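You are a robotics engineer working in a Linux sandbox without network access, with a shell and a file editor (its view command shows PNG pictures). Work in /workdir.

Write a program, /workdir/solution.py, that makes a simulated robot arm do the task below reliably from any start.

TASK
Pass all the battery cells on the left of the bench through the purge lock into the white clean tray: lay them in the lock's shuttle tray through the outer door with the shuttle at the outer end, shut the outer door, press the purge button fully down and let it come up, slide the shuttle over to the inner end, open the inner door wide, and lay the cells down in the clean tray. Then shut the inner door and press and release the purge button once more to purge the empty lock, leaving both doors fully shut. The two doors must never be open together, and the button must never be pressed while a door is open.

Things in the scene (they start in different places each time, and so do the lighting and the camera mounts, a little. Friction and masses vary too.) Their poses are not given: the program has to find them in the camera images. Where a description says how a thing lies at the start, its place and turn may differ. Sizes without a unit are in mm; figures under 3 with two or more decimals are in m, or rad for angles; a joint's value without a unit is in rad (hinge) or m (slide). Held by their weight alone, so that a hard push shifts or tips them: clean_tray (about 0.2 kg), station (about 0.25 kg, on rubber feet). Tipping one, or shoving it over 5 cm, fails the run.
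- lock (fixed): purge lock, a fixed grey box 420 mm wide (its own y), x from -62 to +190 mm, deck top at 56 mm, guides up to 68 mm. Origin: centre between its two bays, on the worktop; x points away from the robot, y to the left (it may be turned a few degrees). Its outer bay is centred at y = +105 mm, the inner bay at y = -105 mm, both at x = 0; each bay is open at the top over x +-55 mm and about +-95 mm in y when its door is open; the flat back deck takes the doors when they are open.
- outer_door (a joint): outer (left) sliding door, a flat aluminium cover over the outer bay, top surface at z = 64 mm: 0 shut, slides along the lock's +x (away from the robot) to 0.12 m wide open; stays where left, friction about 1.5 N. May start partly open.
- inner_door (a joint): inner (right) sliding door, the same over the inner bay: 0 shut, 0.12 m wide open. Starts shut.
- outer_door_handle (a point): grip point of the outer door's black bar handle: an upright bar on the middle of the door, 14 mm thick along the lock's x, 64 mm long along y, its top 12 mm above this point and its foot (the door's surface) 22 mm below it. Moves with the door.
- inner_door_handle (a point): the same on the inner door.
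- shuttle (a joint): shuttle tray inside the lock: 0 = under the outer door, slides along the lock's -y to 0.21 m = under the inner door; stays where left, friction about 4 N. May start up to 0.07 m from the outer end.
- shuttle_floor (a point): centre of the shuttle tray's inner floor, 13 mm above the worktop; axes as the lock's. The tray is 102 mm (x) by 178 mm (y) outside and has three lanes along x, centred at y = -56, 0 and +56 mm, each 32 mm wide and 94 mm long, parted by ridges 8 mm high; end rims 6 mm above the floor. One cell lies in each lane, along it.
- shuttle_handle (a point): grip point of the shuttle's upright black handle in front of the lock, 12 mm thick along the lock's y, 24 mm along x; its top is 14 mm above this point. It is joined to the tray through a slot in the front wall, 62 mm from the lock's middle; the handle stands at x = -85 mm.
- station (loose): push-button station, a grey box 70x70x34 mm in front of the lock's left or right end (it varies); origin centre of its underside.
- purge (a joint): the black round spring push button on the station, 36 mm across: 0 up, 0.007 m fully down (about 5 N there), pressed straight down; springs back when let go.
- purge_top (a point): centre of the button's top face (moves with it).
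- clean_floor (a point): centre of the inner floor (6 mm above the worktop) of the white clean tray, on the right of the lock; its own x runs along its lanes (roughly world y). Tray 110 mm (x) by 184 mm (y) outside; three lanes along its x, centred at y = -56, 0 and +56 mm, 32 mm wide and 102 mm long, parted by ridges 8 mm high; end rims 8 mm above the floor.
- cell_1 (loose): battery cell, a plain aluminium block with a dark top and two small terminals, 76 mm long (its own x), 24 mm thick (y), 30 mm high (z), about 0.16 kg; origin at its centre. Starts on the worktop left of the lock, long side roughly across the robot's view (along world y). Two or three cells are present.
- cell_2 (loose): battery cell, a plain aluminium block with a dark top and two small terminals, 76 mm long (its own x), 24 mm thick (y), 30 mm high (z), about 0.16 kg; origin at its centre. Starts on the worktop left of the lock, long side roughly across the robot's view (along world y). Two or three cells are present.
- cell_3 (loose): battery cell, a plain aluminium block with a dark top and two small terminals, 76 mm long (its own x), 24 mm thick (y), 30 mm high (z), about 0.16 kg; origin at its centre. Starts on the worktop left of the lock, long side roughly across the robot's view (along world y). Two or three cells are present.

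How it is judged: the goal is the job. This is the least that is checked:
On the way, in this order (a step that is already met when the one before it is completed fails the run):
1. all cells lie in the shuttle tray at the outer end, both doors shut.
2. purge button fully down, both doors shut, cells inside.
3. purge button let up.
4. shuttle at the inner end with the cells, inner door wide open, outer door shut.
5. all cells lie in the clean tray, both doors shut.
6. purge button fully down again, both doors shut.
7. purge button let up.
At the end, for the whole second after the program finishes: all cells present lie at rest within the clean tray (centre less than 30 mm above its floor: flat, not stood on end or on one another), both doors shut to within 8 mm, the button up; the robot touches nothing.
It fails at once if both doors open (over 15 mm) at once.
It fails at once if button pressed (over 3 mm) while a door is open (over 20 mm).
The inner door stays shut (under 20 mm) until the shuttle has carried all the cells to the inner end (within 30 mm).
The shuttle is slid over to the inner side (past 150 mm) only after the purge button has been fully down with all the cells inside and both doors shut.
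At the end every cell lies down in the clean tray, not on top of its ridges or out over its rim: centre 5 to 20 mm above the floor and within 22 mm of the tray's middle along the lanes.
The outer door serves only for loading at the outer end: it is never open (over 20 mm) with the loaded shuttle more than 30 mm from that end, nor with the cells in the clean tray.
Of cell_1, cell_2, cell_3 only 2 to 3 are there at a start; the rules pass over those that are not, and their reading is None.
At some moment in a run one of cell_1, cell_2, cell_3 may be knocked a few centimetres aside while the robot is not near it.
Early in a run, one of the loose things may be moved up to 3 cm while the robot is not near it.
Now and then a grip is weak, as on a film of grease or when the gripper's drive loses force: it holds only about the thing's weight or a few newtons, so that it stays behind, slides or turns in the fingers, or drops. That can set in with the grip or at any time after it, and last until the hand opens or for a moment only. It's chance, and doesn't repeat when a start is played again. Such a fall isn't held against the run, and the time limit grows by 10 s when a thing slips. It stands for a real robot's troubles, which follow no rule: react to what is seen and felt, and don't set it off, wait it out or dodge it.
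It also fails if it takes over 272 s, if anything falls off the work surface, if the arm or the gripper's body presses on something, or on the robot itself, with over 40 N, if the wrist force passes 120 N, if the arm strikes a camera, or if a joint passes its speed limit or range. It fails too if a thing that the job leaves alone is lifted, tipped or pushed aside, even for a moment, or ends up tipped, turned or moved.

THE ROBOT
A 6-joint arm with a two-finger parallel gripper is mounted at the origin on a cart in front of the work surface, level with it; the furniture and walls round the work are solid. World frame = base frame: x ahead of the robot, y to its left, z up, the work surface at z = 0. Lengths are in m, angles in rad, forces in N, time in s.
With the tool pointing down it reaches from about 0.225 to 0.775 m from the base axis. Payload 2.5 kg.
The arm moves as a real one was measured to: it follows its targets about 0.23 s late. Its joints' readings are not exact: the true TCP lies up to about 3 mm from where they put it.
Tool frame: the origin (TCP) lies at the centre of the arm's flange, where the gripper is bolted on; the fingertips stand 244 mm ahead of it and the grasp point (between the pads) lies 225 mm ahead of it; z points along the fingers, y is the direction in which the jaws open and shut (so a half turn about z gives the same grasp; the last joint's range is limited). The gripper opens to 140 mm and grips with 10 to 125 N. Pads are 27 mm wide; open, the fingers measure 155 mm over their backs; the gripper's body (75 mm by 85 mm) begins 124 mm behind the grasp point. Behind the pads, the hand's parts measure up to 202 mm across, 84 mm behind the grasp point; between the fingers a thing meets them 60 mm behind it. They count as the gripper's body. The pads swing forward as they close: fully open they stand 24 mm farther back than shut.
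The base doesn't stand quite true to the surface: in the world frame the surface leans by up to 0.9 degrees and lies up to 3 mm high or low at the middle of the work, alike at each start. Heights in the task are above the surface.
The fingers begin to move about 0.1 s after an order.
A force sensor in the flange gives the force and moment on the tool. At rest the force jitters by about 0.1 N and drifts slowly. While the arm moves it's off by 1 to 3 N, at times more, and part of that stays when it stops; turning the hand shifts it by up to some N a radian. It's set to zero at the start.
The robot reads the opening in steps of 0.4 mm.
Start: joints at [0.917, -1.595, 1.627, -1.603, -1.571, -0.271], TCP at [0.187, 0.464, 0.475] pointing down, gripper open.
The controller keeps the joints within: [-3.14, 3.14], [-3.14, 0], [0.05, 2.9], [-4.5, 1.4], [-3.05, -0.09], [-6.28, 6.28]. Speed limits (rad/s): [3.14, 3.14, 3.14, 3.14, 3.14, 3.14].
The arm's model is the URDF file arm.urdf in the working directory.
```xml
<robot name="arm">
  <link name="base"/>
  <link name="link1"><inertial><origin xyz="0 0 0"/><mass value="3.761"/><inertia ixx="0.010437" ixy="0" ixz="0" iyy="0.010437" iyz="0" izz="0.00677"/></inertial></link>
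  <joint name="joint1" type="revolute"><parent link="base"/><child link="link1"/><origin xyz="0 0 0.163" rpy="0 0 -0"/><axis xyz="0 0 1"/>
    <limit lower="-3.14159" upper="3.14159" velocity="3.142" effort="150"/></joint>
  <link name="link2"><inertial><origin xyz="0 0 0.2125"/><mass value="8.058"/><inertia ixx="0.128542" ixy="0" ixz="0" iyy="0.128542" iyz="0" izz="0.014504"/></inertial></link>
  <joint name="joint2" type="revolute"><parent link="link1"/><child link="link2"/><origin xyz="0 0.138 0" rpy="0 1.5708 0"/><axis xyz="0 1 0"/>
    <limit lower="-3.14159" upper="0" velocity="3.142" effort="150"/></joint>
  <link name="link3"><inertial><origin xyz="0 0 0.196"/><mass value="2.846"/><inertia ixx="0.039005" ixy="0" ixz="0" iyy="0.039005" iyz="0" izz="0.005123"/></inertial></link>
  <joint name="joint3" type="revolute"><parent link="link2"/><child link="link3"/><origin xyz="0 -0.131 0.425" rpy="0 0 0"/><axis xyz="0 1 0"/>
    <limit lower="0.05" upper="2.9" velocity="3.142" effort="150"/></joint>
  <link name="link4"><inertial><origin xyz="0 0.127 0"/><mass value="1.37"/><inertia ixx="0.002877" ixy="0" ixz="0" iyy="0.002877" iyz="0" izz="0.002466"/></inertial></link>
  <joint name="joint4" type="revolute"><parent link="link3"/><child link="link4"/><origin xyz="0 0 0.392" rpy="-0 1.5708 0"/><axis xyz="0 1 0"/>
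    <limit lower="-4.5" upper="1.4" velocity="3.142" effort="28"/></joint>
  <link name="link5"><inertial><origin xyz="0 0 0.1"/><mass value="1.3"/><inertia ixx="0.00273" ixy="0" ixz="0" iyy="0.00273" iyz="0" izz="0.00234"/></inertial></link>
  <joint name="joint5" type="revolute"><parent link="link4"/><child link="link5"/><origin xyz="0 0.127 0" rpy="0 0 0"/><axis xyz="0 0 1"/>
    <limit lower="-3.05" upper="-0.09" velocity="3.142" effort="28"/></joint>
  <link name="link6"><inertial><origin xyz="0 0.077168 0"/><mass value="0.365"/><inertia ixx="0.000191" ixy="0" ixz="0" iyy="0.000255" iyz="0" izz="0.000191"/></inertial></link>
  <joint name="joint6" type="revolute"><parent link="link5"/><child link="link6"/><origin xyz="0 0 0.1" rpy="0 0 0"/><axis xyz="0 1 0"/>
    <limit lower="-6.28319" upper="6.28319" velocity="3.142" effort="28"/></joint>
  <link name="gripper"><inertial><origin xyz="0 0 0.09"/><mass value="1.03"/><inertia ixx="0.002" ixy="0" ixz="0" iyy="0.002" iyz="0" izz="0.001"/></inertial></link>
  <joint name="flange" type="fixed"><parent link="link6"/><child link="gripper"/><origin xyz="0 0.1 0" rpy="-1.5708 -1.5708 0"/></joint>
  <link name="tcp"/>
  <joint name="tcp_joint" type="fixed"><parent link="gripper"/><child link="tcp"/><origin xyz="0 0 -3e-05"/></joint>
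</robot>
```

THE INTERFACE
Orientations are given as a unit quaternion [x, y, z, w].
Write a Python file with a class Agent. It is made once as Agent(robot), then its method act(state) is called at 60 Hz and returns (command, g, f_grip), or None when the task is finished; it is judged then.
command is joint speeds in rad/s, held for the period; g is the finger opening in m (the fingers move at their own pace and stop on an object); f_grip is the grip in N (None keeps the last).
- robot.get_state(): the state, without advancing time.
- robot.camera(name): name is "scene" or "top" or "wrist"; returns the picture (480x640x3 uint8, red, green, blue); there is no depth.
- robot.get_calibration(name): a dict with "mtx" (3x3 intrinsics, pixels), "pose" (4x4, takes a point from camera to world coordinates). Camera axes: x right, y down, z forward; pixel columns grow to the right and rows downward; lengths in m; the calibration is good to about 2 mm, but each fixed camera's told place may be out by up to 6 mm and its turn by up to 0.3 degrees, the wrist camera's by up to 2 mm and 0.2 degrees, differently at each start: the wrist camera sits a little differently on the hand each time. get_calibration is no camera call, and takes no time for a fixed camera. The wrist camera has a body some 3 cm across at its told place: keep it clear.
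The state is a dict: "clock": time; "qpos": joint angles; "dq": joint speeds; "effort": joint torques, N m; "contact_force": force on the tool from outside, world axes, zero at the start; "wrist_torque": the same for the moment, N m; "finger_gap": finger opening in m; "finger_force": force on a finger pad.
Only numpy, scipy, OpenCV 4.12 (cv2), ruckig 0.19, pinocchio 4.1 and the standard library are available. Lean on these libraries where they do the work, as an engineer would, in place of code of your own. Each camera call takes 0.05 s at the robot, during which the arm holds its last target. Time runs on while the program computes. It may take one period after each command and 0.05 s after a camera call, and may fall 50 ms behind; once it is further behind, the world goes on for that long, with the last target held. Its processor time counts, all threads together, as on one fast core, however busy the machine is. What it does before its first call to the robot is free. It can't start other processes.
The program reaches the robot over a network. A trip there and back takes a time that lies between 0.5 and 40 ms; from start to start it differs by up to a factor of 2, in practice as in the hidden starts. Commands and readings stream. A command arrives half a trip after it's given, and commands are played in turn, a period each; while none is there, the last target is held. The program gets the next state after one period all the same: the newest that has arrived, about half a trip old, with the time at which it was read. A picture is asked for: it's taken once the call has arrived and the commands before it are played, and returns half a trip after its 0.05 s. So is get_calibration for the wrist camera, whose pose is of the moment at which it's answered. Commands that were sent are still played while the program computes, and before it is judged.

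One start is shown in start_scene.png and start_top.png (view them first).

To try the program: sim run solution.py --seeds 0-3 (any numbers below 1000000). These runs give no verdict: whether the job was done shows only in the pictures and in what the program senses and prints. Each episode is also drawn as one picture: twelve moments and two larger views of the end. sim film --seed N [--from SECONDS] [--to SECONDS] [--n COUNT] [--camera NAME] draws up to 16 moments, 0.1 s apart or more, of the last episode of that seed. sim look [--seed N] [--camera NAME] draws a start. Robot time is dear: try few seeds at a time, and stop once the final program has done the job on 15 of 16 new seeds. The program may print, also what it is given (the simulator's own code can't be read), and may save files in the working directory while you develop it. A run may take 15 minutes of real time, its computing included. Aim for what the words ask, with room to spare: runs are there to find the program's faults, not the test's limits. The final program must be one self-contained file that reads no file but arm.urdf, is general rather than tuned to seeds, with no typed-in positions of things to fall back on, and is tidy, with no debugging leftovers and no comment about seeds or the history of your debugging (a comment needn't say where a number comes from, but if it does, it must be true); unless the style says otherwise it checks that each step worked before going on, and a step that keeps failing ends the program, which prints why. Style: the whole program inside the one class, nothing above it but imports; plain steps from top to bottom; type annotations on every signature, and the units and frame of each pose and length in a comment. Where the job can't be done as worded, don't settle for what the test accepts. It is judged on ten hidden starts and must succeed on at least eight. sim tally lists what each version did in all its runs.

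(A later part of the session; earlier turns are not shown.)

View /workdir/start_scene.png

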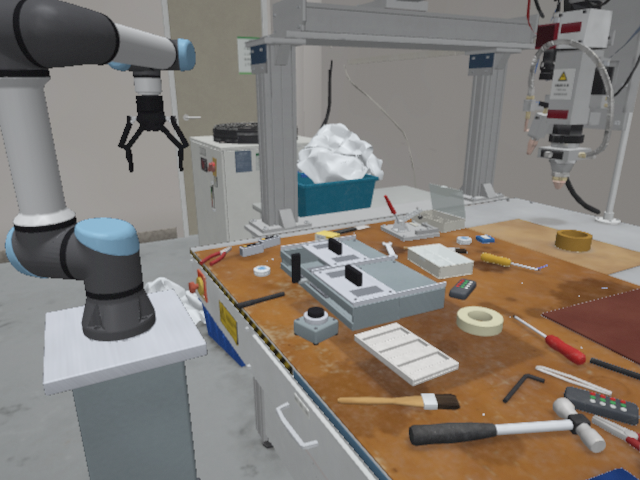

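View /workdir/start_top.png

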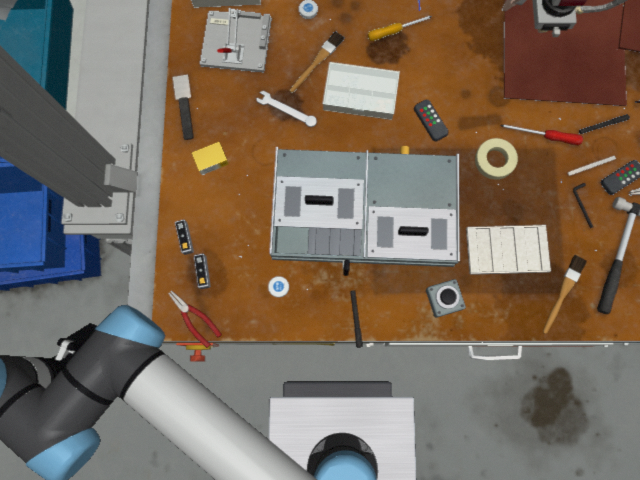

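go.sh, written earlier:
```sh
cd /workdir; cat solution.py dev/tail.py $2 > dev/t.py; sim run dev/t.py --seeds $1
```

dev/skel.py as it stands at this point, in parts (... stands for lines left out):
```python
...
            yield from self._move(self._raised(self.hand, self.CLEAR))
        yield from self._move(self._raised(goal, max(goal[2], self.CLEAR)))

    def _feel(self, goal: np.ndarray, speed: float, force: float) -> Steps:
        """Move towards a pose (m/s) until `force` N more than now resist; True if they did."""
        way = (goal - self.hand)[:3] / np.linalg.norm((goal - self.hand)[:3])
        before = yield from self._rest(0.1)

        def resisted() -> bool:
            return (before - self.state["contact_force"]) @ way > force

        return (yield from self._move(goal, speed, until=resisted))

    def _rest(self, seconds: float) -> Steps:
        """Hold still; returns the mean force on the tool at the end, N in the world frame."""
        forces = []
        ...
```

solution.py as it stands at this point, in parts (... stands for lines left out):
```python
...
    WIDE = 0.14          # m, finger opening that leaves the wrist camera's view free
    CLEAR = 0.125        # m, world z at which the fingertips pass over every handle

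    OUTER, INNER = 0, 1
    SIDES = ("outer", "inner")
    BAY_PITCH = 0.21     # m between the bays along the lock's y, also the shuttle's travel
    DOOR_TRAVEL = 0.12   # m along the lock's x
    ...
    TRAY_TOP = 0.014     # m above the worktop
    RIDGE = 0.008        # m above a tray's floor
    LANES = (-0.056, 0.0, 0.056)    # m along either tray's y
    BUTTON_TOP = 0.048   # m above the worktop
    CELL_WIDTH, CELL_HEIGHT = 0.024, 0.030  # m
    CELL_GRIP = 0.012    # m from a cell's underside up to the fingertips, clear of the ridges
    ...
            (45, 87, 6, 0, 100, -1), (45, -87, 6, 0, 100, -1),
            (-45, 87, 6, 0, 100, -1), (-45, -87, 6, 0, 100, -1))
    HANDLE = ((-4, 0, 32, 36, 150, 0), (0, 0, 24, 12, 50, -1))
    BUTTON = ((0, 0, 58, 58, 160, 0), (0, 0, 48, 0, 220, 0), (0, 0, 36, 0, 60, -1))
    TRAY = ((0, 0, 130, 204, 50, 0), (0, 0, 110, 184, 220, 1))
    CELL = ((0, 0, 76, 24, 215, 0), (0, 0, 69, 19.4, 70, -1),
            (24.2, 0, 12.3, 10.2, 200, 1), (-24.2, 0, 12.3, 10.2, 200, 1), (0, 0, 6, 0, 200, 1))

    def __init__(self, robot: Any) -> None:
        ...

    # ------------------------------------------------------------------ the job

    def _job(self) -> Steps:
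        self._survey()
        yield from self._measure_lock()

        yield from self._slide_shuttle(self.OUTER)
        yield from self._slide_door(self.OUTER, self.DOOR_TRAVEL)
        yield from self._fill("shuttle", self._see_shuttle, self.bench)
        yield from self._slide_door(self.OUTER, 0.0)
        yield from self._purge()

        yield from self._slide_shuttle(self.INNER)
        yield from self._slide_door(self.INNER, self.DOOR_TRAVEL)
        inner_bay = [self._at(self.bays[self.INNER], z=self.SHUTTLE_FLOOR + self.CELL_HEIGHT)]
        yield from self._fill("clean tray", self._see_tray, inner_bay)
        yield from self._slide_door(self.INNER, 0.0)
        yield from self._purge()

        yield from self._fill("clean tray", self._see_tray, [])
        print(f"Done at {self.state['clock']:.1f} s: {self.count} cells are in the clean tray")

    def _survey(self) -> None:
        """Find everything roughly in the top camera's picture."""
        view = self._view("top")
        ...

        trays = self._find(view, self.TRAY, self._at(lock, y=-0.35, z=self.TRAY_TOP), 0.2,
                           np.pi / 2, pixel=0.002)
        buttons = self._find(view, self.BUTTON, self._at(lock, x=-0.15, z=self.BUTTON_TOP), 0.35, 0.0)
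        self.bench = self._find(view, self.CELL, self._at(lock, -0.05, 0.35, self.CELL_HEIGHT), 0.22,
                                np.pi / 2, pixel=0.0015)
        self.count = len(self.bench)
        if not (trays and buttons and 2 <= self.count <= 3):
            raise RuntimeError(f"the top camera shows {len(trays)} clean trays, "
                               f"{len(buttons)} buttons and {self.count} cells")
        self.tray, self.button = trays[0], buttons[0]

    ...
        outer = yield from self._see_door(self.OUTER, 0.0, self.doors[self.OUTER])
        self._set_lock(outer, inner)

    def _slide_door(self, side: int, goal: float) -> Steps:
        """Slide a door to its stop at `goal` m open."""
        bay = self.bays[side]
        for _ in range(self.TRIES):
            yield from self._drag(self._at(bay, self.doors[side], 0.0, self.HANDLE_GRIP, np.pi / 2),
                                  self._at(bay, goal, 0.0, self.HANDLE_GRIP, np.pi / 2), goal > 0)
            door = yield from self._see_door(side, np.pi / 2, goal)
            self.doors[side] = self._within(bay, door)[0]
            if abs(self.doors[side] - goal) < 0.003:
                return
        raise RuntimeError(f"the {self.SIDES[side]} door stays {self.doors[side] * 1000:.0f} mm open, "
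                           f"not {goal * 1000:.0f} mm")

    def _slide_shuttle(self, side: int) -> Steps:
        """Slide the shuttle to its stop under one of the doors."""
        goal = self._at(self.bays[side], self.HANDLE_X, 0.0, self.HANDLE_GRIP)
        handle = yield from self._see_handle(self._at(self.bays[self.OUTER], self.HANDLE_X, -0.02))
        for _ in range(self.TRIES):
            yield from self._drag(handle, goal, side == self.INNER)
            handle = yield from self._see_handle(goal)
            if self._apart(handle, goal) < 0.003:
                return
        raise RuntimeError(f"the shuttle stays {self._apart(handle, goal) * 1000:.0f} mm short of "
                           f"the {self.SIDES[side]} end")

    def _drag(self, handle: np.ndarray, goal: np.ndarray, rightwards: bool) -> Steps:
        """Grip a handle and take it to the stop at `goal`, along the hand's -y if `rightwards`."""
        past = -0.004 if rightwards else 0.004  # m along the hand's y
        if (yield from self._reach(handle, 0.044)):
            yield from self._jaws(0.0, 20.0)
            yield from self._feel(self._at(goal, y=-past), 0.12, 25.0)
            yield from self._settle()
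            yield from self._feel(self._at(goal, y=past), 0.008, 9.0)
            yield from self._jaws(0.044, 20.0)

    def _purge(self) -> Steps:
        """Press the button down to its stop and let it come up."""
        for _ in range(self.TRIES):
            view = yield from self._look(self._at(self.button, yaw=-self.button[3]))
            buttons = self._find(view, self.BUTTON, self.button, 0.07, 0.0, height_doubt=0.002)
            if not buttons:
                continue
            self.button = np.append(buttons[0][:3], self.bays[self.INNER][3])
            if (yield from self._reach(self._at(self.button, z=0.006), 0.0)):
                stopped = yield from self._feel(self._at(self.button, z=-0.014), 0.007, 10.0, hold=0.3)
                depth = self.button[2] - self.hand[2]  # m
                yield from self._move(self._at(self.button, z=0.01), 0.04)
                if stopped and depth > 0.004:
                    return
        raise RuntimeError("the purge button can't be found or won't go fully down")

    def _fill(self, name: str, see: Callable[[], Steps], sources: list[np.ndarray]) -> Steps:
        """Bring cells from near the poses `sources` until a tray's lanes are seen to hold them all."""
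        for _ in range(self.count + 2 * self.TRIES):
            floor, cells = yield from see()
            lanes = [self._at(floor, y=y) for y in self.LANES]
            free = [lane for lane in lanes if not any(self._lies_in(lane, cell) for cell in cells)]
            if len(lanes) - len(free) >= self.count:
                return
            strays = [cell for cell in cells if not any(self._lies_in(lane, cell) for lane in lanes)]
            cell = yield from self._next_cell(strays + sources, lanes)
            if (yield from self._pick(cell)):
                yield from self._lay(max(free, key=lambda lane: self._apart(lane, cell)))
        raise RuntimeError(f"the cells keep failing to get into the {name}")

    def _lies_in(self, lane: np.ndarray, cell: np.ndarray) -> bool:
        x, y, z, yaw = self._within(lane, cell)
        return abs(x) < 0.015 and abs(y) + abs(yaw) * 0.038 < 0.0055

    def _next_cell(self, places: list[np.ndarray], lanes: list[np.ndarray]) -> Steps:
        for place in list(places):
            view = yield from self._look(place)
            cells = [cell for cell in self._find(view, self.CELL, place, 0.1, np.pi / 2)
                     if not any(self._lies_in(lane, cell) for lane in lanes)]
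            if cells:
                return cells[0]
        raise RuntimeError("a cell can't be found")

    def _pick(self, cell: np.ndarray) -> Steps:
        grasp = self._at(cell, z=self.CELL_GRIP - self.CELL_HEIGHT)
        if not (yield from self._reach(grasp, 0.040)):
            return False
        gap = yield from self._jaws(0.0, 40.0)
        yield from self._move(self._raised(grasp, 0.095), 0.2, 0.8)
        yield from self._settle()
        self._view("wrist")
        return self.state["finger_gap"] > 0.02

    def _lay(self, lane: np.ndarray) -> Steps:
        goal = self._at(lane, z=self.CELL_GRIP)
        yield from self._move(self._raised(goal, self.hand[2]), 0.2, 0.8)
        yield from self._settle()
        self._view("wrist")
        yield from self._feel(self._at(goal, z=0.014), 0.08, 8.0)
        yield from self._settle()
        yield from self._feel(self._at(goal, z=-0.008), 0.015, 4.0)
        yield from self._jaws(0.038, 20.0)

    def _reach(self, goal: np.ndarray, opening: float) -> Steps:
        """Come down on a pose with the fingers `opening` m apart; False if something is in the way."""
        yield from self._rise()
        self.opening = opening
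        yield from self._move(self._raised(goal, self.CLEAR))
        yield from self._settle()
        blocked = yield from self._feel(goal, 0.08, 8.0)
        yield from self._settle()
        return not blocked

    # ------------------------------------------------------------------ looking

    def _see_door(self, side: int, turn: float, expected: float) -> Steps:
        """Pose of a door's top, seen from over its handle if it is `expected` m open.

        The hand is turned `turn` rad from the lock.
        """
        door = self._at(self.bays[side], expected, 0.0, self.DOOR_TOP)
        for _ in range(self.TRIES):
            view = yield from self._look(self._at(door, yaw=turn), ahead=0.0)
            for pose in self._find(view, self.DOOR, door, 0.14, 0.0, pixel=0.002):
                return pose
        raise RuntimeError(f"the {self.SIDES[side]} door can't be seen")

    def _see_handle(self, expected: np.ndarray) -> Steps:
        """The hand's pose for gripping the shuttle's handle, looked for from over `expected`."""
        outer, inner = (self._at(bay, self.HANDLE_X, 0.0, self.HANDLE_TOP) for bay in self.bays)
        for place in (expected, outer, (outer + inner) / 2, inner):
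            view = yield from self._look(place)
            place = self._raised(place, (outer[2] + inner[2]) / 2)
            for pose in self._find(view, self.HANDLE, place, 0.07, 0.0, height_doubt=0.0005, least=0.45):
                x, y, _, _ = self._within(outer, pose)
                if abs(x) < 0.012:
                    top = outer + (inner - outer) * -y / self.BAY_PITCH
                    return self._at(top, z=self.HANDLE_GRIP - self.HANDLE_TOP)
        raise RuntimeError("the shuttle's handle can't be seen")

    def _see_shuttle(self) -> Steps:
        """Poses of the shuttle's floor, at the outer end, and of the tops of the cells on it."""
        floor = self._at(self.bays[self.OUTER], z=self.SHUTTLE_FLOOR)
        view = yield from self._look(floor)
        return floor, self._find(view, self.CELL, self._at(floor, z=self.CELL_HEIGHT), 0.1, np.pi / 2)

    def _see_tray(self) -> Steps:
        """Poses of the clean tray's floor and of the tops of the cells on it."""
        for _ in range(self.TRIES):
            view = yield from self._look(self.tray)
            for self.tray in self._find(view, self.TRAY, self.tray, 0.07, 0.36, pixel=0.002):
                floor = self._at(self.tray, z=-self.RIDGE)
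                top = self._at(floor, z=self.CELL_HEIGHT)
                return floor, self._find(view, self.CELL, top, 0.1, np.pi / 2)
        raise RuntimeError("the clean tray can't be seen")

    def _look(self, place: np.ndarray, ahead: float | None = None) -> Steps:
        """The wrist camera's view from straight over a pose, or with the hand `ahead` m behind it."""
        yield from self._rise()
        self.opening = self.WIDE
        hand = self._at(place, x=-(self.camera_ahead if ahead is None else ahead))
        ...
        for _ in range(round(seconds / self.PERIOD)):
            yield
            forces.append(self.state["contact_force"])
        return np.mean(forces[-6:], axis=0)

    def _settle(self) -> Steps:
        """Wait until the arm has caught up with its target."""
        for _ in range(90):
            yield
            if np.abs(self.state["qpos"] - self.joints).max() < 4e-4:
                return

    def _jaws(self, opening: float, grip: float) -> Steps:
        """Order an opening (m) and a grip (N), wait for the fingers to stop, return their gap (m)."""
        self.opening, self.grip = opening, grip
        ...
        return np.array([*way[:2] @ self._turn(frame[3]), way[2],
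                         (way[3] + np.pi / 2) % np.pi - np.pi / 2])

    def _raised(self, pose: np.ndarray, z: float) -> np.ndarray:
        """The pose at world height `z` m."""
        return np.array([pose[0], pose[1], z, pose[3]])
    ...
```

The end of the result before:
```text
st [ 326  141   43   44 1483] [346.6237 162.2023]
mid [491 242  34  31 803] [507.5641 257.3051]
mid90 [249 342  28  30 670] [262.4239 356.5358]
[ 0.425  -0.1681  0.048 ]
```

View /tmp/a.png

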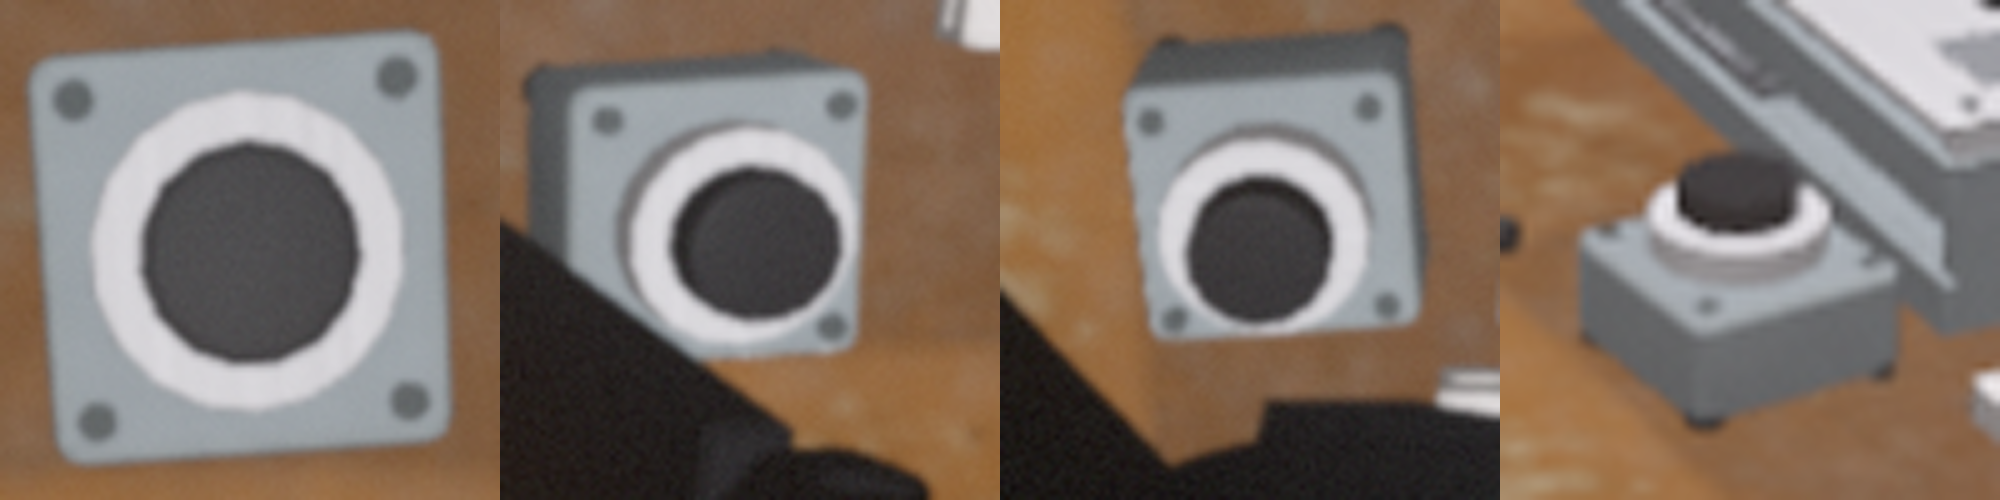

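```bash
cd /workdir; python - <<'E'
s=open('solution.py').read()
def between(a,b,new):
    global s
    i=s.index(a); j=s.index(b,i); s=s[:i]+new+s[j:]
def rep(a,b):
    global s
    assert a in s,a
    s=s.replace(a,b)
between('    def _job','    def _survey','''    def _job(self) -> Steps:
        self._survey()
        yield from self._measure_lock()

        yield from self._slide_shuttle(self.OUTER)
        yield from self._slide_door(self.OUTER, self.DOOR_TRAVEL)
        yield from self._fill("shuttle", self._see_shuttle, self.OUTER)
        yield from self._slide_door(self.OUTER, 0.0)
        yield from self._purge()

        yield from self._slide_shuttle(self.INNER)
        yield from self._slide_door(self.INNER, self.DOOR_TRAVEL)
        yield from self._fill("clean tray", self._see_tray, self.INNER)
        yield from self._slide_door(self.INNER, 0.0)
        yield from self._fill("clean tray", self._see_tray, self.INNER)
        yield from self._purge()

        yield from self._fill("clean tray", self._see_tray, self.INNER)
        print(f"Done at {self.state['clock']:.1f} s: {len(self.cells)} cells lie in the clean tray")

''')
rep('''        self.bench = self._find(view, self.CELL, self._at(lock, -0.05, 0.35, self.CELL_HEIGHT), 0.22,
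                                np.pi / 2, pixel=0.0015)
        self.count = len(self.bench)
        if not (trays and buttons and 2 <= self.count <= 3):''','''        self.cells = self._find(view, self.CELL, self._at(lock, -0.05, 0.35, self.CELL_HEIGHT), 0.22,
                                np.pi / 2, pixel=0.0015, height_doubt=0.002)
        if not (trays and buttons and 2 <= len(self.cells) <= 3):''')
rep('{self.count} cells")','{len(self.cells)} cells")')
rep('z=self.BUTTON_TOP), 0.35, 0.0)','z=self.BUTTON_TOP), 0.35, 0.0,\n                             height_doubt=0.002, least=0.85)')
between('    def _slide_door','    # ------------------------------------------------------------------ looking','''    def _slide_door(self, side: int, goal: float) -> Steps:
        """Slide a door to its stop at `goal` m open."""
        bay = self.bays[side]
        for _ in range(self.TRIES):
            stopped = yield from self._drag(
                self._at(bay, self.doors[side], 0.0, self.HANDLE_GRIP, np.pi / 2),
                self._at(bay, goal, 0.0, self.HANDLE_GRIP, np.pi / 2), goal > 0)
            door = yield from self._see_door(side, np.pi / 2, goal)
            self.doors[side] = self._within(bay, door)[0]
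            if stopped and abs(self.doors[side] - goal) < 0.005:
                return
        raise RuntimeError(f"the {self.SIDES[side]} door won't reach its stop at {goal * 1000:.0f} mm: "
                           f"it is {self.doors[side] * 1000:.0f} mm open")

    def _slide_shuttle(self, side: int) -> Steps:
        """Slide the shuttle to its stop under one of the doors."""
        goal = self._at(self.bays[side], self.HANDLE_X, 0.0, self.HANDLE_GRIP)
        handle = yield from self._see_handle(self._at(self.bays[self.OUTER], self.HANDLE_X, -0.02))
        for _ in range(self.TRIES):
            stopped = yield from self._drag(handle, goal, side == self.INNER)
            handle = yield from self._see_handle(goal)
            if stopped and self._apart(handle, goal) < 0.006:
                break
        else:
            raise RuntimeError(f"the shuttle won't reach the {self.SIDES[side]} end: "
                               f"it is {self._apart(handle, goal) * 1000:.0f} mm off")
        self.shuttle = self._at(handle, -self.HANDLE_X, 0.0, self.SHUTTLE_FLOOR - self.HANDLE_GRIP)
        if side == self.INNER:
            self.cells = [cell + self.bays[self.INNER] - self.bays[self.OUTER] for cell in self.cells]

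    def _drag(self, handle: np.ndarray, goal: np.ndarray, rightwards: bool) -> Steps:
        """Grip a handle and take it to `goal`, along the hand's -y if `rightwards`, else +y.

        Returns whether a stop was felt there.
        """
        onwards = -1.0 if rightwards else 1.0
        if not (yield from self._reach(handle, 0.044, 0.027)):
            return False
        yield from self._jaws(0.0, 20.0)
        yield from self._feel(self._at(goal, y=-0.005 * onwards), 0.12, 20.0)
        stopped = yield from self._feel(self._at(goal, y=0.008 * onwards), 0.010, 8.0)
        yield from self._jaws(0.044, 20.0)
        return stopped

    def _purge(self) -> Steps:
        """Press the button through its spring's travel down to its stop, and let it come up."""
        for _ in range(self.TRIES):
            top = self._at(self._worktop(self.button), z=self.BUTTON_TOP)
            view = yield from self._look(top)
            buttons = self._find(view, self.BUTTON, top, 0.07, 0.0, height_doubt=0.0005)
            if not buttons:
                continue
            self.button = buttons[0]
            top = self._at(self._worktop(self.button), z=self.BUTTON_TOP)
            if not (yield from self._reach(self._at(top, z=0.006), 0.0, 0.0)):
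                continue
            yield from self._feel(self._at(top, z=-0.006), 0.010, 2.0)
            touched = self.hand[2]  # m
            stopped = yield from self._feel(self._at(top, z=-0.016), 0.007, 9.0)
            travel = touched - self.hand[2]  # m
            yield from self._rest(0.4)
            yield from self._move(self._at(top, z=0.01), 0.05)
            if stopped and travel > 0.002:
                return
        raise RuntimeError("the purge button can't be found or won't go fully down")

    def _fill(self, name: str, see: Callable[[], Steps], side: int) -> Steps:
        """Move cells, by the bay on `side`, until `see` shows them all lying in a tray's lanes."""
        for _ in range(len(self.cells) + 2 * self.TRIES):
            floor, seen = yield from see()
            lanes = [self._at(floor, y=y) for y in self.LANES]
            laid = [cell for cell in seen if any(self._lies_in(lane, cell) for lane in lanes)]
            if len(laid) >= len(self.cells):
                self.cells = laid
                return

            waiting = list(self.cells)
            for cell in laid:
                waiting.pop(self._nearest(waiting, cell))
            cell = yield from self._locate(waiting.pop(self._nearest(waiting, floor)), laid, floor)
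            others = [other for other in seen if self._apart(other, cell) > 0.015]
            lane = max(lanes, key=lambda lane: (self._room(lane, others), self._apart(lane, cell)))
            self.cells = laid + waiting + [(yield from self._transfer(cell, lane, side))]
        raise RuntimeError(f"the cells keep failing to get into the lanes of the {name}")

    def _room(self, lane: np.ndarray, cells: list[np.ndarray]) -> float:
        """Distance in m from a lane to the nearest cell, up to that at which the fingers fit."""
        return min([0.047] + [self._apart(lane, cell) for cell in cells])

    def _lies_in(self, lane: np.ndarray, cell: np.ndarray) -> bool:
        """Whether a cell, by the pose of its top, lies on the floor of a lane."""
        x, y, z, yaw = self._within(lane, cell)
        return abs(x) < 0.012 and abs(y) + abs(yaw) * 0.038 < 0.0058 and z < self.CELL_HEIGHT + 0.006

    def _locate(self, place: np.ndarray, laid: list[np.ndarray], floor: np.ndarray) -> Steps:
        """Pose of the top of a cell that isn't yet laid, looked for around `place`."""
        for x, y in ((0, 0), (0, 0), (0.1, 0), (-0.1, 0), (0, 0.12), (0, -0.12)):
            centre = self._at(self._worktop(place), x, y, self.CELL_HEIGHT)
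            view = yield from self._look(centre)
            cells = [cell for cell in self._see_cells(view, centre)
                     if all(self._apart(cell, other) > 0.015 for other in laid)]
            if cells:
                return cells[self._nearest(cells, place)]
        raise RuntimeError(f"no cell can be found near x = {place[0]:.3f} m, y = {place[1]:.3f} m")

    def _transfer(self, cell: np.ndarray, lane: np.ndarray, side: int) -> Steps:
        """Take a cell to a lane; returns the pose over which it left the hand."""
        grasp = self._at(cell, z=self.CELL_GRIP - self.CELL_HEIGHT)
        if not (yield from self._reach(grasp, 0.040, self.CELL_HEIGHT - self.CELL_GRIP + 0.005)):
            return cell
        yield from self._jaws(0.0, 40.0)

        height = self.bays[side][2] + self.CARRY  # m, world z
        if (yield from self._carry(self._raised(grasp, max(height, grasp[2] + 0.03)))):
            return self.hand
        held = yield from self._see_held()
        height += max(0.0, -held[2])
        beside = self._at(self.bays[self.OUTER], y=0.15)
        if self._within(beside, self.hand)[1] > 0:
            if (yield from self._carry(self._raised(beside, height))):
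                return self.hand
        if (yield from self._carry(self._raised(self._at(lane, x=-held[0]), height))):
            return self.hand

        held = yield from self._see_held()
        goal = self._at(lane, -held[0], 0.0, -held[2] + self.CELL_GRIP)
        yield from self._move(self._raised(goal, self.hand[2]), 0.1)
        yield from self._feel(self._at(goal, z=self.RIDGE + 0.006), 0.08, 8.0)
        yield from self._feel(self._at(goal, z=-0.008), 0.015, 4.0)
        yield from self._jaws(0.038, 20.0)
        return self.hand

    def _carry(self, goal: np.ndarray) -> Steps:
        """Move the held cell to a pose of the hand; True if it was lost on the way."""
        def lost() -> bool:
            return self.state["finger_gap"] < self.CELL_WIDTH - 0.008

        return (yield from self._move(goal, 0.18, 0.8, until=lost))

    def _reach(self, goal: np.ndarray, opening: float, slow: float) -> Steps:
        """Come down on a pose with the fingers `opening` m apart, slowly for the last `slow` m.

        Returns False if something is in the way.
        """
        yield from self._rise()
        self.opening = opening
        yield from self._move(self._raised(goal, max(self.CLEAR, goal[2] + slow + 0.005)))
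        blocked = yield from self._feel(self._at(goal, z=slow), 0.15, 10.0)
        if slow and not blocked:
            blocked = yield from self._feel(goal, 0.035, 6.0)
        yield from self._settle()
        return not blocked

''')
between('    def _see_shuttle','    def _see_tray','''    def _see_shuttle(self) -> Steps:
        """Poses of the shuttle's floor and of the tops of the cells on it."""
        view = yield from self._look(self.shuttle)
        return self.shuttle, self._see_cells(view, self._at(self.shuttle, z=self.CELL_HEIGHT))

''')
rep('''                top = self._at(floor, z=self.CELL_HEIGHT)
                return floor, self._find(view, self.CELL, top, 0.1, np.pi / 2)
        raise RuntimeError("the clean tray can't be seen")
''','''                return floor, self._see_cells(view, self._at(floor, z=self.CELL_HEIGHT))
        raise RuntimeError("the clean tray can't be seen")

    def _see_cells(self, view: View, centre: np.ndarray) -> list[np.ndarray]:
        return self._find(view, self.CELL, centre, 0.13, np.pi / 2)

    def _see_held(self) -> Steps:
        """How far the held cell is from where it should sit: a pose in the hand's frame."""
        yield from self._settle()
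        seat = self._at(self.hand, z=self.CELL_HEIGHT - self.CELL_GRIP)
        for cell in self._find(self._view("wrist"), self.CELL, seat, 0.02, 0.0):
            return self._within(seat, cell)
        return np.array([0.0, 0.0, -0.02, 0.0])
''')
between('    def _feel','    def _rest','''    def _feel(self, goal: np.ndarray, speed: float, force: float) -> Steps:
        """Move towards a pose (m/s) until `force` N more than now resist; True if they did."""
        way = (goal - self.hand)[:3] / max(np.linalg.norm((goal - self.hand)[:3]), 1e-6)
        before = yield from self._rest(0.25)

        def resisted() -> bool:
            return (before - self.state["contact_force"]) @ way > force

        return (yield from self._move(goal, speed, until=resisted))

''')
between('    def _settle','    def _jaws','''    def _settle(self) -> Steps:
        """Wait until the arm has come to rest."""
        readings = []  # rad
        while len(readings) < 15 or (np.ptp(readings[-5:], axis=0).max() > 3e-4 and len(readings) < 90):
            yield
            readings.append(self.state["qpos"])

''')
rep('np.mean(forces[-6:]','np.mean(forces[-4:]')
rep('''    def _raised(self''','''    def _worktop(self, pose: np.ndarray) -> np.ndarray:
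        """The point of the worktop under a pose, with the lock's yaw."""
        outer, inner = self.bays
        lean = (outer[2] - inner[2]) / self.BAY_PITCH
        return np.array([pose[0], pose[1], inner[2] + lean * self._within(inner, pose)[1], inner[3]])

    def _nearest(self, poses: list[np.ndarray], place: np.ndarray) -> int:
        """Index of the pose nearest to `place`."""
        return int(np.argmin([self._apart(pose, place) for pose in poses]))

    def _raised(self''')
rep('BUTTON_TOP = 0.048   # m above the worktop','BUTTON_TOP = 0.058   # m above the worktop, measured by touch')
rep('(0, 0, 36, 0, 60, -1)','(0, 0, 35, 0, 60, -1)')
rep('(0, 0, 69, 19.4, 70, -1)','(0, 0, 69.6, 19.6, 70, -1)'); rep('24.2, 0, 12.3, 10.2','24.4, 0, 12.4, 10.3')
rep('''
    OUTER, INNER = 0, 1''','''    CARRY = 0.095        # m above the worktop, the fingertips with a cell over the lock's guides

    OUTER, INNER = 0, 1''')
open('solution.py','w').write(s)
E
rm dev/d/r*; time sh dev/go.sh 0-3; grep -v -e jaws dev/d/r*.txt -h | cut -c1-130 | head -230
```

```text
seed 0: ran (141.57 s, 2.27 s of it while the program computed)
  peaks (forces smoothed over 0.04 s; joint_speed as a share of its limit): {'wrist_N': 30.5, 'joint_speed': 0.67}
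  printed:
    Done at 140.0 s: 2 cells lie in the clean tray
    tag 58226 shift [0.371  0.2156 0.    ]
seed 1: ran (161.04 s, 2.76 s of it while the program computed)
  peaks (forces smoothed over 0.04 s; joint_speed as a share of its limit): {'wrist_N': 32.19, 'joint_speed': 0.57}
  printed:
    Done at 159.5 s: 3 cells lie in the clean tray
    tag 67738 shift [0.095  1.8642 0.    ]
seed 2: ran (89.13 s, 1.12 s of it while the program computed)
  peaks (forces smoothed over 0.04 s; joint_speed as a share of its limit): {'wrist_N': 21.64, 'joint_speed': 0.57}
  printed:
    Stopped at 87.7 s: the clean tray can't be seen
    tag 166 shift [ 0.6162 -0.1599  0.    ]
seed 3: ran (115.12 s, 2.26 s of it while the program computed)
  peaks (forces smoothed over 0.04 s; joint_speed as a share of its limit): {'wrist_N': 15.59, 'joint_speed': 0.57}
  printed:
    Stopped at 113.8 s: the cells keep failing to get into the lanes of the shuttle
    tag 40920 shift [-0.7599  0.661   0.    ]
seed 0 drawn, picture: /workdir/pics/film_23_0.png
seed 1 drawn, picture: /workdir/pics/film_23_1.png
seed 2 drawn, picture: /workdir/pics/film_23_2.png
seed 3 drawn, picture: /workdir/pics/film_23_3.png
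4 run
0.0 view 0 top [0.1867 0.4638 0.2311 1.188 ]
0.0    fit ['DOOR'] [ 0.5224 -0.116   0.0666 -0.0653] 1.0
0.0    fit ['DOOR'] [ 0.5715  0.0911  0.0641 -0.0645] 1.0
0.0    fit ['TRAY'] [ 0.4969 -0.3516  0.0446  0.1399] 0.99
0.0    fit ['BUTTON'] [ 0.3813 -0.1899  0.0606 -0.0688] 1.0
0.0    fit ['BUTTON'] [ 0.5754  0.0722  0.0606 -1.4916] 0.75
0.0    fit ['BUTTON'] [ 0.5285 -0.097   0.0607 -0.625 ] 0.75
0.0    fit ['CELL'] [ 0.4926  0.3006  0.0325 -0.4463] 1.0
0.0    fit ['CELL'] [ 0.5249  0.3687  0.0325 -0.2615] 1.0
2.9 view 1 wrist [ 0.5224 -0.116   0.14    1.5059]
2.9    fit ['DOOR'] [ 0.52   -0.1182  0.0627 -0.0585] 0.98
4.7 view 2 wrist [ 0.5224 -0.116   0.14   -0.0649]
4.7    fit ['DOOR'] [ 0.5192 -0.1177  0.062  -0.0618] 1.0
6.1 view 3 wrist [ 0.5715  0.0913  0.14   -0.0649]
6.1    fit ['DOOR'] [ 0.5685  0.0907  0.06   -0.0608] 0.99
7.5 view 4 wrist [ 0.378   0.0815  0.14   -0.0613]
7.5    fit ['HANDLE'] [ 0.445   0.0361  0.093  -0.0431] 0.6
8.9 feel (0.15, 10.0) False left mm [0. 0. 0.] dF [ 0.2313  0.9709 -0.3885]
10.1 feel (0.035, 6.0) False left mm [0. 0. 0.] dF [-0.2589  0.8747  1.8231]
11.6 feel (0.12, 20.0) False left mm [0. 0. 0.] dF [-2.093  -4.3442  1.2828]
12.9 feel (0.01, 8.0) True left mm [ 0.1808  5.9187 -0.1457] dF [ 0.8828 -8.4192 -0.7208]
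14.8 view 5 wrist [ 0.3792  0.1015  0.14   -0.0613]
14.8    fit ['HANDLE'] [ 0.4486  0.099   0.093  -0.0615] 1.0
16.9 feel (0.15, 10.0) False left mm [0. 0. 0.] dF [-1.3498 -0.317   0.7441]
18.0 feel (0.035, 6.0) False left mm [0. 0. 0.] dF [-0.3706  0.13   -0.2701]
19.8 feel (0.12, 20.0) False left mm [0. 0. 0.] dF [-1.4223  0.248  -3.7781]
20.9 feel (0.01, 8.0) True left mm [ 7.0593 -0.3734  0.3128] dF [-7.9143 -0.628   5.2138]
22.5 view 6 wrist [0.6525 0.0847 0.14   1.5095]
22.5    fit ['DOOR'] [ 0.6531  0.0855  0.0603 -0.0587] 0.98
24.4 view 7 wrist [ 0.4642  0.098   0.14   -0.0613]
25.9 view 8 wrist [ 0.424   0.3048  0.14   -0.0613]
25.9    fit ['CELL'] [ 0.4895  0.3013  0.024  -0.431 ] 1.0
25.9    fit ['CELL'] [ 0.5215  0.3701  0.0234 -0.2539] 1.0
27.9 feel (0.15, 10.0) False left mm [0. 0. 0.] dF [-1.1708 -0.2568 -0.6674]
28.9 feel (0.035, 6.0) False left mm [0. 0. 0.] dF [0.8491 0.4192 1.0651]
30.7 view 9 wrist [ 0.4895  0.3013  0.091  -0.431 ]
30.7    fit ['CELL'] [ 0.4892  0.3017  0.1091 -0.432 ] 0.95
33.5 view 10 wrist [ 0.5298  0.0379  0.091  -0.0613]
33.5    fit ['CELL'] [ 0.5294  0.0383  0.1092 -0.0621] 0.95
34.7 feel (0.08, 8.0) False left mm [0. 0. 0.] dF [ 0.1728 -0.6178 -1.2074]
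36.0 feel (0.015, 4.0) True left mm [ 0.0404 -0.0287 -8.4315] dF [0.173  1.3305 3.5825]
38.1 view 11 wrist [ 0.4642  0.098   0.14   -0.0613]
38.1    fit ['CELL'] [ 0.5307  0.0381  0.0394 -0.0599] 1.0
39.8 view 12 wrist [ 0.4563  0.3729  0.14   -0.0613]
39.8    fit ['CELL'] [ 0.5216  0.3701  0.0232 -0.254 ] 1.0
41.7 feel (0.15, 10.0) False left mm [0. 0. 0.] dF [-1.0111 -0.4196 -0.2079]
42.7 feel (0.035, 6.0) False left mm [0. 0. 0.] dF [-1.176  -0.8872  0.673 ]
44.5 view 13 wrist [ 0.5216  0.3701  0.091  -0.254 ]
44.5    fit ['CELL'] [ 0.5212  0.3704  0.1092 -0.2547] 0.94
47.2 view 14 wrist [ 0.5334  0.0938  0.091  -0.0613]
47.2    fit ['CELL'] [ 0.5328  0.0942  0.1094 -0.062 ] 0.93
48.4 feel (0.08, 8.0) False left mm [0. 0. 0.] dF [ 0.0122 -0.1808  0.4282]
49.8 feel (0.015, 4.0) True left mm [ 0.0804  0.0627 -8.1083] dF [0.4078 0.2925 0.9497]
51.8 view 15 wrist [ 0.4642  0.098   0.14   -0.0613]
51.8    fit ['CELL'] [ 0.5338  0.0938  0.0384 -0.0627] 1.0
51.8    fit ['CELL'] [ 0.5307  0.038   0.0396 -0.06  ] 1.0
54.0 feel (0.15, 10.0) False left mm [0. 0. 0.] dF [ 0.6686  0.2787 -0.9005]
55.2 feel (0.035, 6.0) False left mm [0. 0. 0.] dF [-0.919  -0.6889  0.9872]
57.2 feel (0.12, 20.0) False left mm [0. 0. 0.] dF [ 0.8657 -0.4858  1.8444]
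58.2 feel (0.01, 8.0) True left mm [-8.4517  0.5648 -0.7137] dF [ 6.8366  0.7065 -2.6185]
59.8 view 16 wrist [0.5327 0.0921 0.14   1.5095]
59.8    fit ['DOOR'] [ 0.5334  0.0929  0.0611 -0.0584] 0.96
61.6 view 17 wrist [ 0.3126 -0.1857  0.14   -0.0613]
61.6    fit ['BUTTON'] [ 0.3785 -0.1934  0.0567 -0.2095] 1.0
63.2 feel (0.15, 10.0) False left mm [0. 0. 0.] dF [-0.7784 -0.1187 -0.1449]
64.8 feel (0.01, 2.0) True left mm [-0.029   0.0752 -4.8359] dF [-0.8087  0.9323  1.7636]
66.1 feel (0.007, 9.0) True left mm [-0.0573  0.2394 -8.748 ] dF [-2.5096  2.6039  7.65  ]
69.1 view 18 wrist [ 0.378   0.0815  0.14   -0.0613]
69.1    fit ['HANDLE'] [ 0.4486  0.0992  0.093  -0.0594] 0.55
69.1    fit ['HANDLE'] [ 0.5024  0.0493  0.093  -0.0395] 0.5
70.5 feel (0.15, 10.0) False left mm [0. 0. 0.] dF [-0.8946  0.1541 -0.8465]
71.7 feel (0.035, 6.0) False left mm [0. 0. 0.] dF [-0.1193  0.1199  1.0688]
74.5 feel (0.12, 20.0) False left mm [0. 0. 0.] dF [-7.6843  5.6275  1.961 ]
75.5 feel (0.01, 8.0) True left mm [ 0.0701 -8.2025  0.1723] dF [0.4103 8.5215 4.0866]
77.4 view 19 wrist [ 0.3664 -0.1081  0.14   -0.0613]
77.4    fit ['HANDLE'] [ 0.4347 -0.1115  0.093  -0.0607] 0.9
79.5 feel (0.15, 10.0) False left mm [0. 0. 0.] dF [-0.8164  0.0211 -1.217 ]
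80.6 feel (0.035, 6.0) False left mm [0. 0. 0.] dF [-0.3179  0.7411  0.447 ]
82.7 feel (0.12, 20.0) False left mm [0. 0. 0.] dF [-2.5697  0.1584 -4.5897]
83.8 feel (0.01, 8.0) True left mm [ 7.4906 -0.5454  0.4887] dF [-8.1808  0.2641  4.7742]
85.4 view 20 wrist [ 0.6396 -0.1249  0.14    1.5095]
85.4    fit ['DOOR'] [ 0.6396 -0.1247  0.062  -0.0587] 0.98
87.1 view 21 wrist [ 0.4288 -0.3612  0.14    0.1399]
87.4 view 22 wrist [ 0.4288 -0.3612  0.14    0.1399]
87.7 view 23 wrist [ 0.4288 -0.3612  0.14    0.1399]
87.7    fit ['TRAY'] [ 0.4977 -0.3674  0.0365  0.1442] 0.49
0.0 view 0 top [0.1867 0.4638 0.2311 1.188 ]
0.0    fit ['DOOR'] [ 0.5633 -0.0965  0.0657  0.016 ] 0.99
0.0    fit ['DOOR'] [0.5782 0.1136 0.0616 0.0139] 0.98
0.0    fit ['TRAY'] [ 0.5337 -0.3285  0.0234 -0.0602] 1.0
0.0    fit ['BUTTON'] [ 0.4253 -0.1842  0.0597  0.0146] 1.0
0.0    fit ['BUTTON'] [  0.5832   0.1361   0.0597 -12.8227] 0.75
0.0    fit ['BUTTON'] [ 0.5682 -0.0779  0.0597  0.7675] 0.75
0.0    fit ['BUTTON'] [ 0.5697 -0.1195  0.0597 10.2967] 0.75
0.0    fit ['BUTTON'] [ 0.5832  0.0942  0.0597 12.7123] 0.75
0.0    fit ['CELL'] [ 0.5051  0.3845  0.0316 -0.1568] 1.0
0.0    fit ['CELL'] [ 0.4004  0.2537  0.0316 -0.4767] 1.0
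3.0 view 1 wrist [ 0.5633 -0.0965  0.14    1.5857]
3.0    fit ['DOOR'] [ 0.5645 -0.0915  0.0633  0.0229] 0.95
4.8 view 2 wrist [ 0.5633 -0.0965  0.14    0.0149]
4.8    fit ['DOOR'] [ 0.566  -0.0916  0.0626  0.0195] 0.99
6.2 view 3 wrist [0.5782 0.1137 0.14   0.0149]
6.2    fit ['DOOR'] [0.5798 0.1189 0.0608 0.021 ] 1.0
7.6 view 4 wrist [0.4077 0.0946 0.14   0.0202]
7.6    fit ['HANDLE'] [0.4786 0.0591 0.0937 0.0378] 0.55
9.0 feel (0.15, 10.0) False left mm [0. 0. 0.] dF [ 0.8486 -0.5474 -0.736 ]
10.1 feel (0.035, 6.0) False left mm [0. 0. 0.] dF [-1.1437  0.55    0.3651]
11.7 feel (0.12, 20.0) False left mm [0. 0. 0.] dF [ 1.1951 -5.5176 -0.0211]
12.9 feel (0.01, 8.0) True left mm [-0.4073  5.6674 -0.1344] dF [ 1.7653 -7.6145 -2.5578]
14.9 view 5 wrist [0.4073 0.1146 0.14   0.0202]
14.9    fit ['HANDLE'] [0.4772 0.118  0.0937 0.0172] 1.0
16.9 feel (0.15, 10.0) False left mm [0. 0. 0.] dF [-0.5782  1.2124 -1.1113]
18.1 feel (0.035, 6.0) False left mm [0. 0. 0.] dF [ 0.1857 -1.2508  0.3957]
20.0 feel (0.12, 20.0) False left mm [0. 0. 0.] dF [-2.6333 -1.0608 -4.0245]
21.1 feel (0.01, 8.0) True left mm [6.325  0.4826 0.4247] dF [-8.0206 -1.0902  4.5022]
22.7 view 6 wrist [0.6809 0.1202 0.14   1.591 ]
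22.7    fit ['DOOR'] [0.6822 0.1207 0.061  0.0221] 0.96
24.6 view 7 wrist [0.4922 0.1183 0.14   0.0202]
26.1 view 8 wrist [0.3317 0.2523 0.14   0.0202]
26.1    fit ['CELL'] [ 0.4026  0.2607  0.0257 -0.4694] 1.0
28.1 feel (0.15, 10.0) False left mm [0. 0. 0.] dF [-0.0079 -0.5586 -0.6179]
29.1 feel (0.035, 6.0) False left mm [0. 0. 0.] dF [0.0497 0.3891 1.3424]
31.0 view 9 wrist [ 0.4026  0.2607  0.0918 -0.4694]
31.0    fit ['CELL'] [ 0.4024  0.2605  0.1107 -0.4696] 0.94
33.2 view 10 wrist [0.5621 0.0637 0.0918 0.0202]
33.2    fit ['CELL'] [0.5616 0.0636 0.1102 0.0203] 0.95
34.5 feel (0.08, 8.0) False left mm [0. 0. 0.] dF [ 0.4914 -0.266  -0.7183]
35.3 feel (0.015, 4.0) True left mm [  0.1186  -0.0131 -16.1079] dF [-0.649  -0.0337  3.0422]
37.4 view 11 wrist [0.4922 0.1183 0.14   0.0202]
37.4    fit ['CELL'] [0.5635 0.0636 0.046  0.0229] 1.0
38.5 view 12 wrist [0.4937 0.0624 0.14   0.0202]
38.5    fit ['CELL'] [0.5631 0.0637 0.0469 0.0219] 1.0
40.2 feel (0.15, 10.0) False left mm [0. 0. 0.] dF [-1.9267 -0.3297 -0.4967]
41.2 feel (0.035, 6.0) False left mm [0. 0. 0.] dF [ 0.5834 -1.0591  1.2293]
42.9 view 13 wrist [0.5631 0.0637 0.0918 0.0219]
42.9    fit ['CELL'] [0.5629 0.0636 0.111  0.0221] 0.94
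44.3 view 14 wrist [0.56   0.1757 0.0918 0.0202]
44.3    fit ['CELL'] [0.5597 0.1754 0.111  0.0204] 0.94
45.6 feel (0.08, 8.0) False left mm [0. 0. 0.] dF [ 0.1606 -0.4559 -0.2428]
46.4 feel (0.015, 4.0) True left mm [  0.1295   0.0458 -15.6045] dF [-0.0649  0.9933  1.4808]
48.5 view 15 wrist [0.4922 0.1183 0.14   0.0202]
48.5    fit ['CELL'] [0.5602 0.1759 0.0457 0.0199] 1.0
50.1 view 16 wrist [0.4364 0.3831 0.14   0.0202]
50.1    fit ['CELL'] [ 0.5077  0.393   0.0235 -0.1474] 1.0
52.1 feel (0.15, 10.0) False left mm [0. 0. 0.] dF [-1.5535 -0.4945 -1.452 ]
53.1 feel (0.035, 6.0) False left mm [0. 0. 0.] dF [0.5485 0.0342 0.8148]
54.9 view 17 wrist [ 0.5077  0.393   0.0918 -0.1474]
54.9    fit ['CELL'] [ 0.5071  0.3929  0.1103 -0.1474] 0.94
58.0 view 18 wrist [0.5627 0.0637 0.0918 0.0202]
58.0    fit ['CELL'] [0.5621 0.0637 0.1106 0.0206] 0.94
59.2 feel (0.08, 8.0) False left mm [0. 0. 0.] dF [-0.6137 -0.3679 -0.7273]
60.0 feel (0.015, 4.0) True left mm [  0.1035   0.0253 -16.0968] dF [0.1451 0.4224 1.3584]
62.1 view 19 wrist [0.4922 0.1183 0.14   0.0202]
62.1    fit ['CELL'] [0.5634 0.0637 0.0467 0.0228] 1.0
62.1    fit ['CELL'] [0.548  0.1936 0.0313 0.0107] 1.0
63.2 view 20 wrist [0.4938 0.0623 0.14   0.0202]
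63.2    fit ['CELL'] [0.5631 0.0637 0.0464 0.0215] 1.0
65.0 feel (0.15, 10.0) False left mm [0. 0. 0.] dF [-0.2266 -0.39   -0.8316]
66.0 feel (0.035, 6.0) False left mm [0. 0. 0.] dF [ 0.8034 -0.3651  1.485 ]
67.7 view 21 wrist [0.5631 0.0637 0.0918 0.0215]
67.7    fit ['CELL'] [0.5628 0.0636 0.1115 0.0218] 0.95
68.8 view 22 wrist [0.5612 0.1197 0.0918 0.0202]
68.8    fit ['CELL'] [0.5609 0.1195 0.1117 0.0208] 0.95
70.1 feel (0.08, 8.0) False left mm [0. 0. 0.] dF [-0.745   0.1329  0.3668]
70.8 feel (0.015, 4.0) True left mm [  0.1319   0.0359 -16.3307] dF [-0.7681  0.0857  0.8543]
72.9 view 23 wrist [0.4922 0.1183 0.14   0.0202]
72.9    fit ['CELL'] [0.5616 0.1197 0.0459 0.0205] 1.0
72.9    fit ['CELL'] [0.548  0.1937 0.0303 0.0108] 1.0
73.4 view 24 wrist [0.4923 0.1183 0.14   0.0202]
73.4    fit ['CELL'] [0.5481 0.1938 0.0301 0.0107] 1.0
73.4    fit ['CELL'] [0.5616 0.1197 0.0461 0.02  ] 1.0
75.2 feel (0.15, 10.0) False left mm [0. 0. 0.] dF [-0.7049  0.4189 -0.5681]
76.2 feel (0.035, 6.0) False left mm [0. 0. 0.] dF [ 0.3861 -0.0966  1.7012]
78.0 view 25 wrist [0.5616 0.1197 0.0918 0.02  ]
78.0    fit ['CELL'] [0.5612 0.1196 0.1111 0.0201] 0.95
79.0 view 26 wrist [0.5625 0.0637 0.0918 0.0202]
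79.0    fit ['CELL'] [0.5621 0.0637 0.1113 0.0204] 0.95
80.3 feel (0.08, 8.0) False left mm [0. 0. 0.] dF [ 0.3108 -0.2373 -0.8223]
81.1 feel (0.015, 4.0) True left mm [  0.0653   0.0268 -16.4394] dF [-0.6243  0.6982  3.102 ]
83.2 view 27 wrist [0.4922 0.1183 0.14   0.0202]
83.2    fit ['CELL'] [0.5633 0.0637 0.0466 0.0216] 1.0
83.2    fit ['CELL'] [0.548  0.1936 0.0313 0.0107] 1.0
84.3 view 28 wrist [0.4937 0.0623 0.14   0.0202]
84.3    fit ['CELL'] [0.5629 0.0637 0.0462 0.0205] 1.0
86.0 feel (0.15, 10.0) False left mm [0. 0. 0.] dF [ 0.2045  0.7917 -0.2811]
87.0 feel (0.035, 6.0) False left mm [0. 0. 0.] dF [ 0.9005 -0.288   1.1472]
88.8 view 29 wrist [0.5629 0.0637 0.0918 0.0205]
88.8    fit ['CELL'] [0.5625 0.0636 0.1113 0.0208] 0.95
89.9 view 30 wrist [0.5613 0.1197 0.0918 0.0202]
89.9    fit ['CELL'] [0.5609 0.1195 0.1113 0.0205] 0.95
91.1 feel (0.08, 8.0) False left mm [0. 0. 0.] dF [ 0.9834  0.419  -1.254 ]
91.9 feel (0.015, 4.0) True left mm [  0.1658   0.0169 -15.7959] dF [-0.315   0.2361  1.8558]
94.0 view 31 wrist [0.4922 0.1183 0.14   0.0202]
94.0    fit ['CELL'] [0.5618 0.1197 0.0461 0.0194] 1.0
94.0    fit ['CELL'] [0.548  0.1937 0.0303 0.011 ] 1.0
94.5 view 32 wrist [0.4924 0.1183 0.14   0.0202]
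94.5    fit ['CELL'] [0.5481 0.1937 0.0306 0.0108] 1.0
94.5    fit ['CELL'] [0.5618 0.1197 0.0469 0.0199] 1.0
96.2 feel (0.15, 10.0) False left mm [0. 0. 0.] dF [-2.1187 -0.1996  1.4179]
97.3 feel (0.035, 6.0) False left mm [0. 0. 0.] dF [-0.0691  1.1664  0.6716]
99.0 view 33 wrist [0.5618 0.1197 0.0918 0.0199]
99.0    fit ['CELL'] [0.5614 0.1196 0.1103 0.02  ] 0.95
100.1 view 34 wrist [0.5625 0.0637 0.0918 0.0202]
100.1    fit ['CELL'] [0.562  0.0637 0.1104 0.0205] 0.94
101.3 feel (0.08, 8.0) False left mm [0. 0. 0.] dF [0.5717 0.9918 0.3957]
102.1 feel (0.015, 4.0) True left mm [  0.1131   0.0172 -16.3641] dF [ 0.395   0.2311 -0.5587]
104.2 view 35 wrist [0.4922 0.1183 0.14   0.0202]
104.2    fit ['CELL'] [0.5632 0.0637 0.0466 0.021 ] 1.0
104.2    fit ['CELL'] [0.548  0.1936 0.0313 0.0115] 1.0
105.3 view 36 wrist [0.4936 0.0623 0.14   0.0202]
105.3    fit ['CELL'] [0.5629 0.0637 0.0464 0.0202] 1.0
107.1 feel (0.15, 10.0) False left mm [0. 0. 0.] dF [-0.5945 -0.6042 -0.5235]
108.1 feel (0.035, 6.0) False left mm [0. 0. 0.] dF [0.2756 0.8552 0.273 ]
109.8 view 37 wrist [0.5629 0.0637 0.0918 0.0202]
110.9 view 38 wrist [0.5609 0.1197 0.1118 0.0202]
112.1 feel (0.08, 8.0) False left mm [0. 0. 0.] dF [-0.8083  0.5187 -0.8594]
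113.5 feel (0.015, 4.0) True left mm [ 0.1649 -0.0044 -7.3041] dF [0.6361 0.9366 1.6466]
0.0 view 0 top [0.1868 0.4638 0.2311 1.188 ]
0.0    fit ['DOOR'] [ 0.5537  0.1128  0.0613 -0.056 ] 1.0
0.0    fit ['DOOR'] [ 0.5312 -0.0962  0.0646 -0.0564] 1.0
0.0    fit ['TRAY'] [ 0.5015 -0.3617  0.0389  0.1405] 1.0
0.0    fit ['BUTTON'] [ 0.3945  0.2067  0.0586 -0.0562] 1.0
0.0    fit ['BUTTON'] [  0.5153   0.3022   0.0586 -12.4476] 0.5
0.0    fit ['BUTTON'] [ 0.5571  0.094   0.0586 -1.1911] 0.75
0.0    fit ['CELL'] [ 0.4438  0.3189  0.0305 -0.1329] 0.99
0.0    fit ['CELL'] [ 0.5211  0.3091  0.0305 -0.0168] 0.98
2.9 view 1 wrist [ 0.5312 -0.0962  0.14    1.5146]
2.9    fit ['DOOR'] [ 0.5298 -0.0965  0.0634 -0.0437] 0.97
4.8 view 2 wrist [ 0.5312 -0.0962  0.14   -0.0562]
4.8    fit ['DOOR'] [ 0.5297 -0.0959  0.0626 -0.046 ] 0.99

real	5m17.672s
user	0m0.044s
sys	0m0.025s
```

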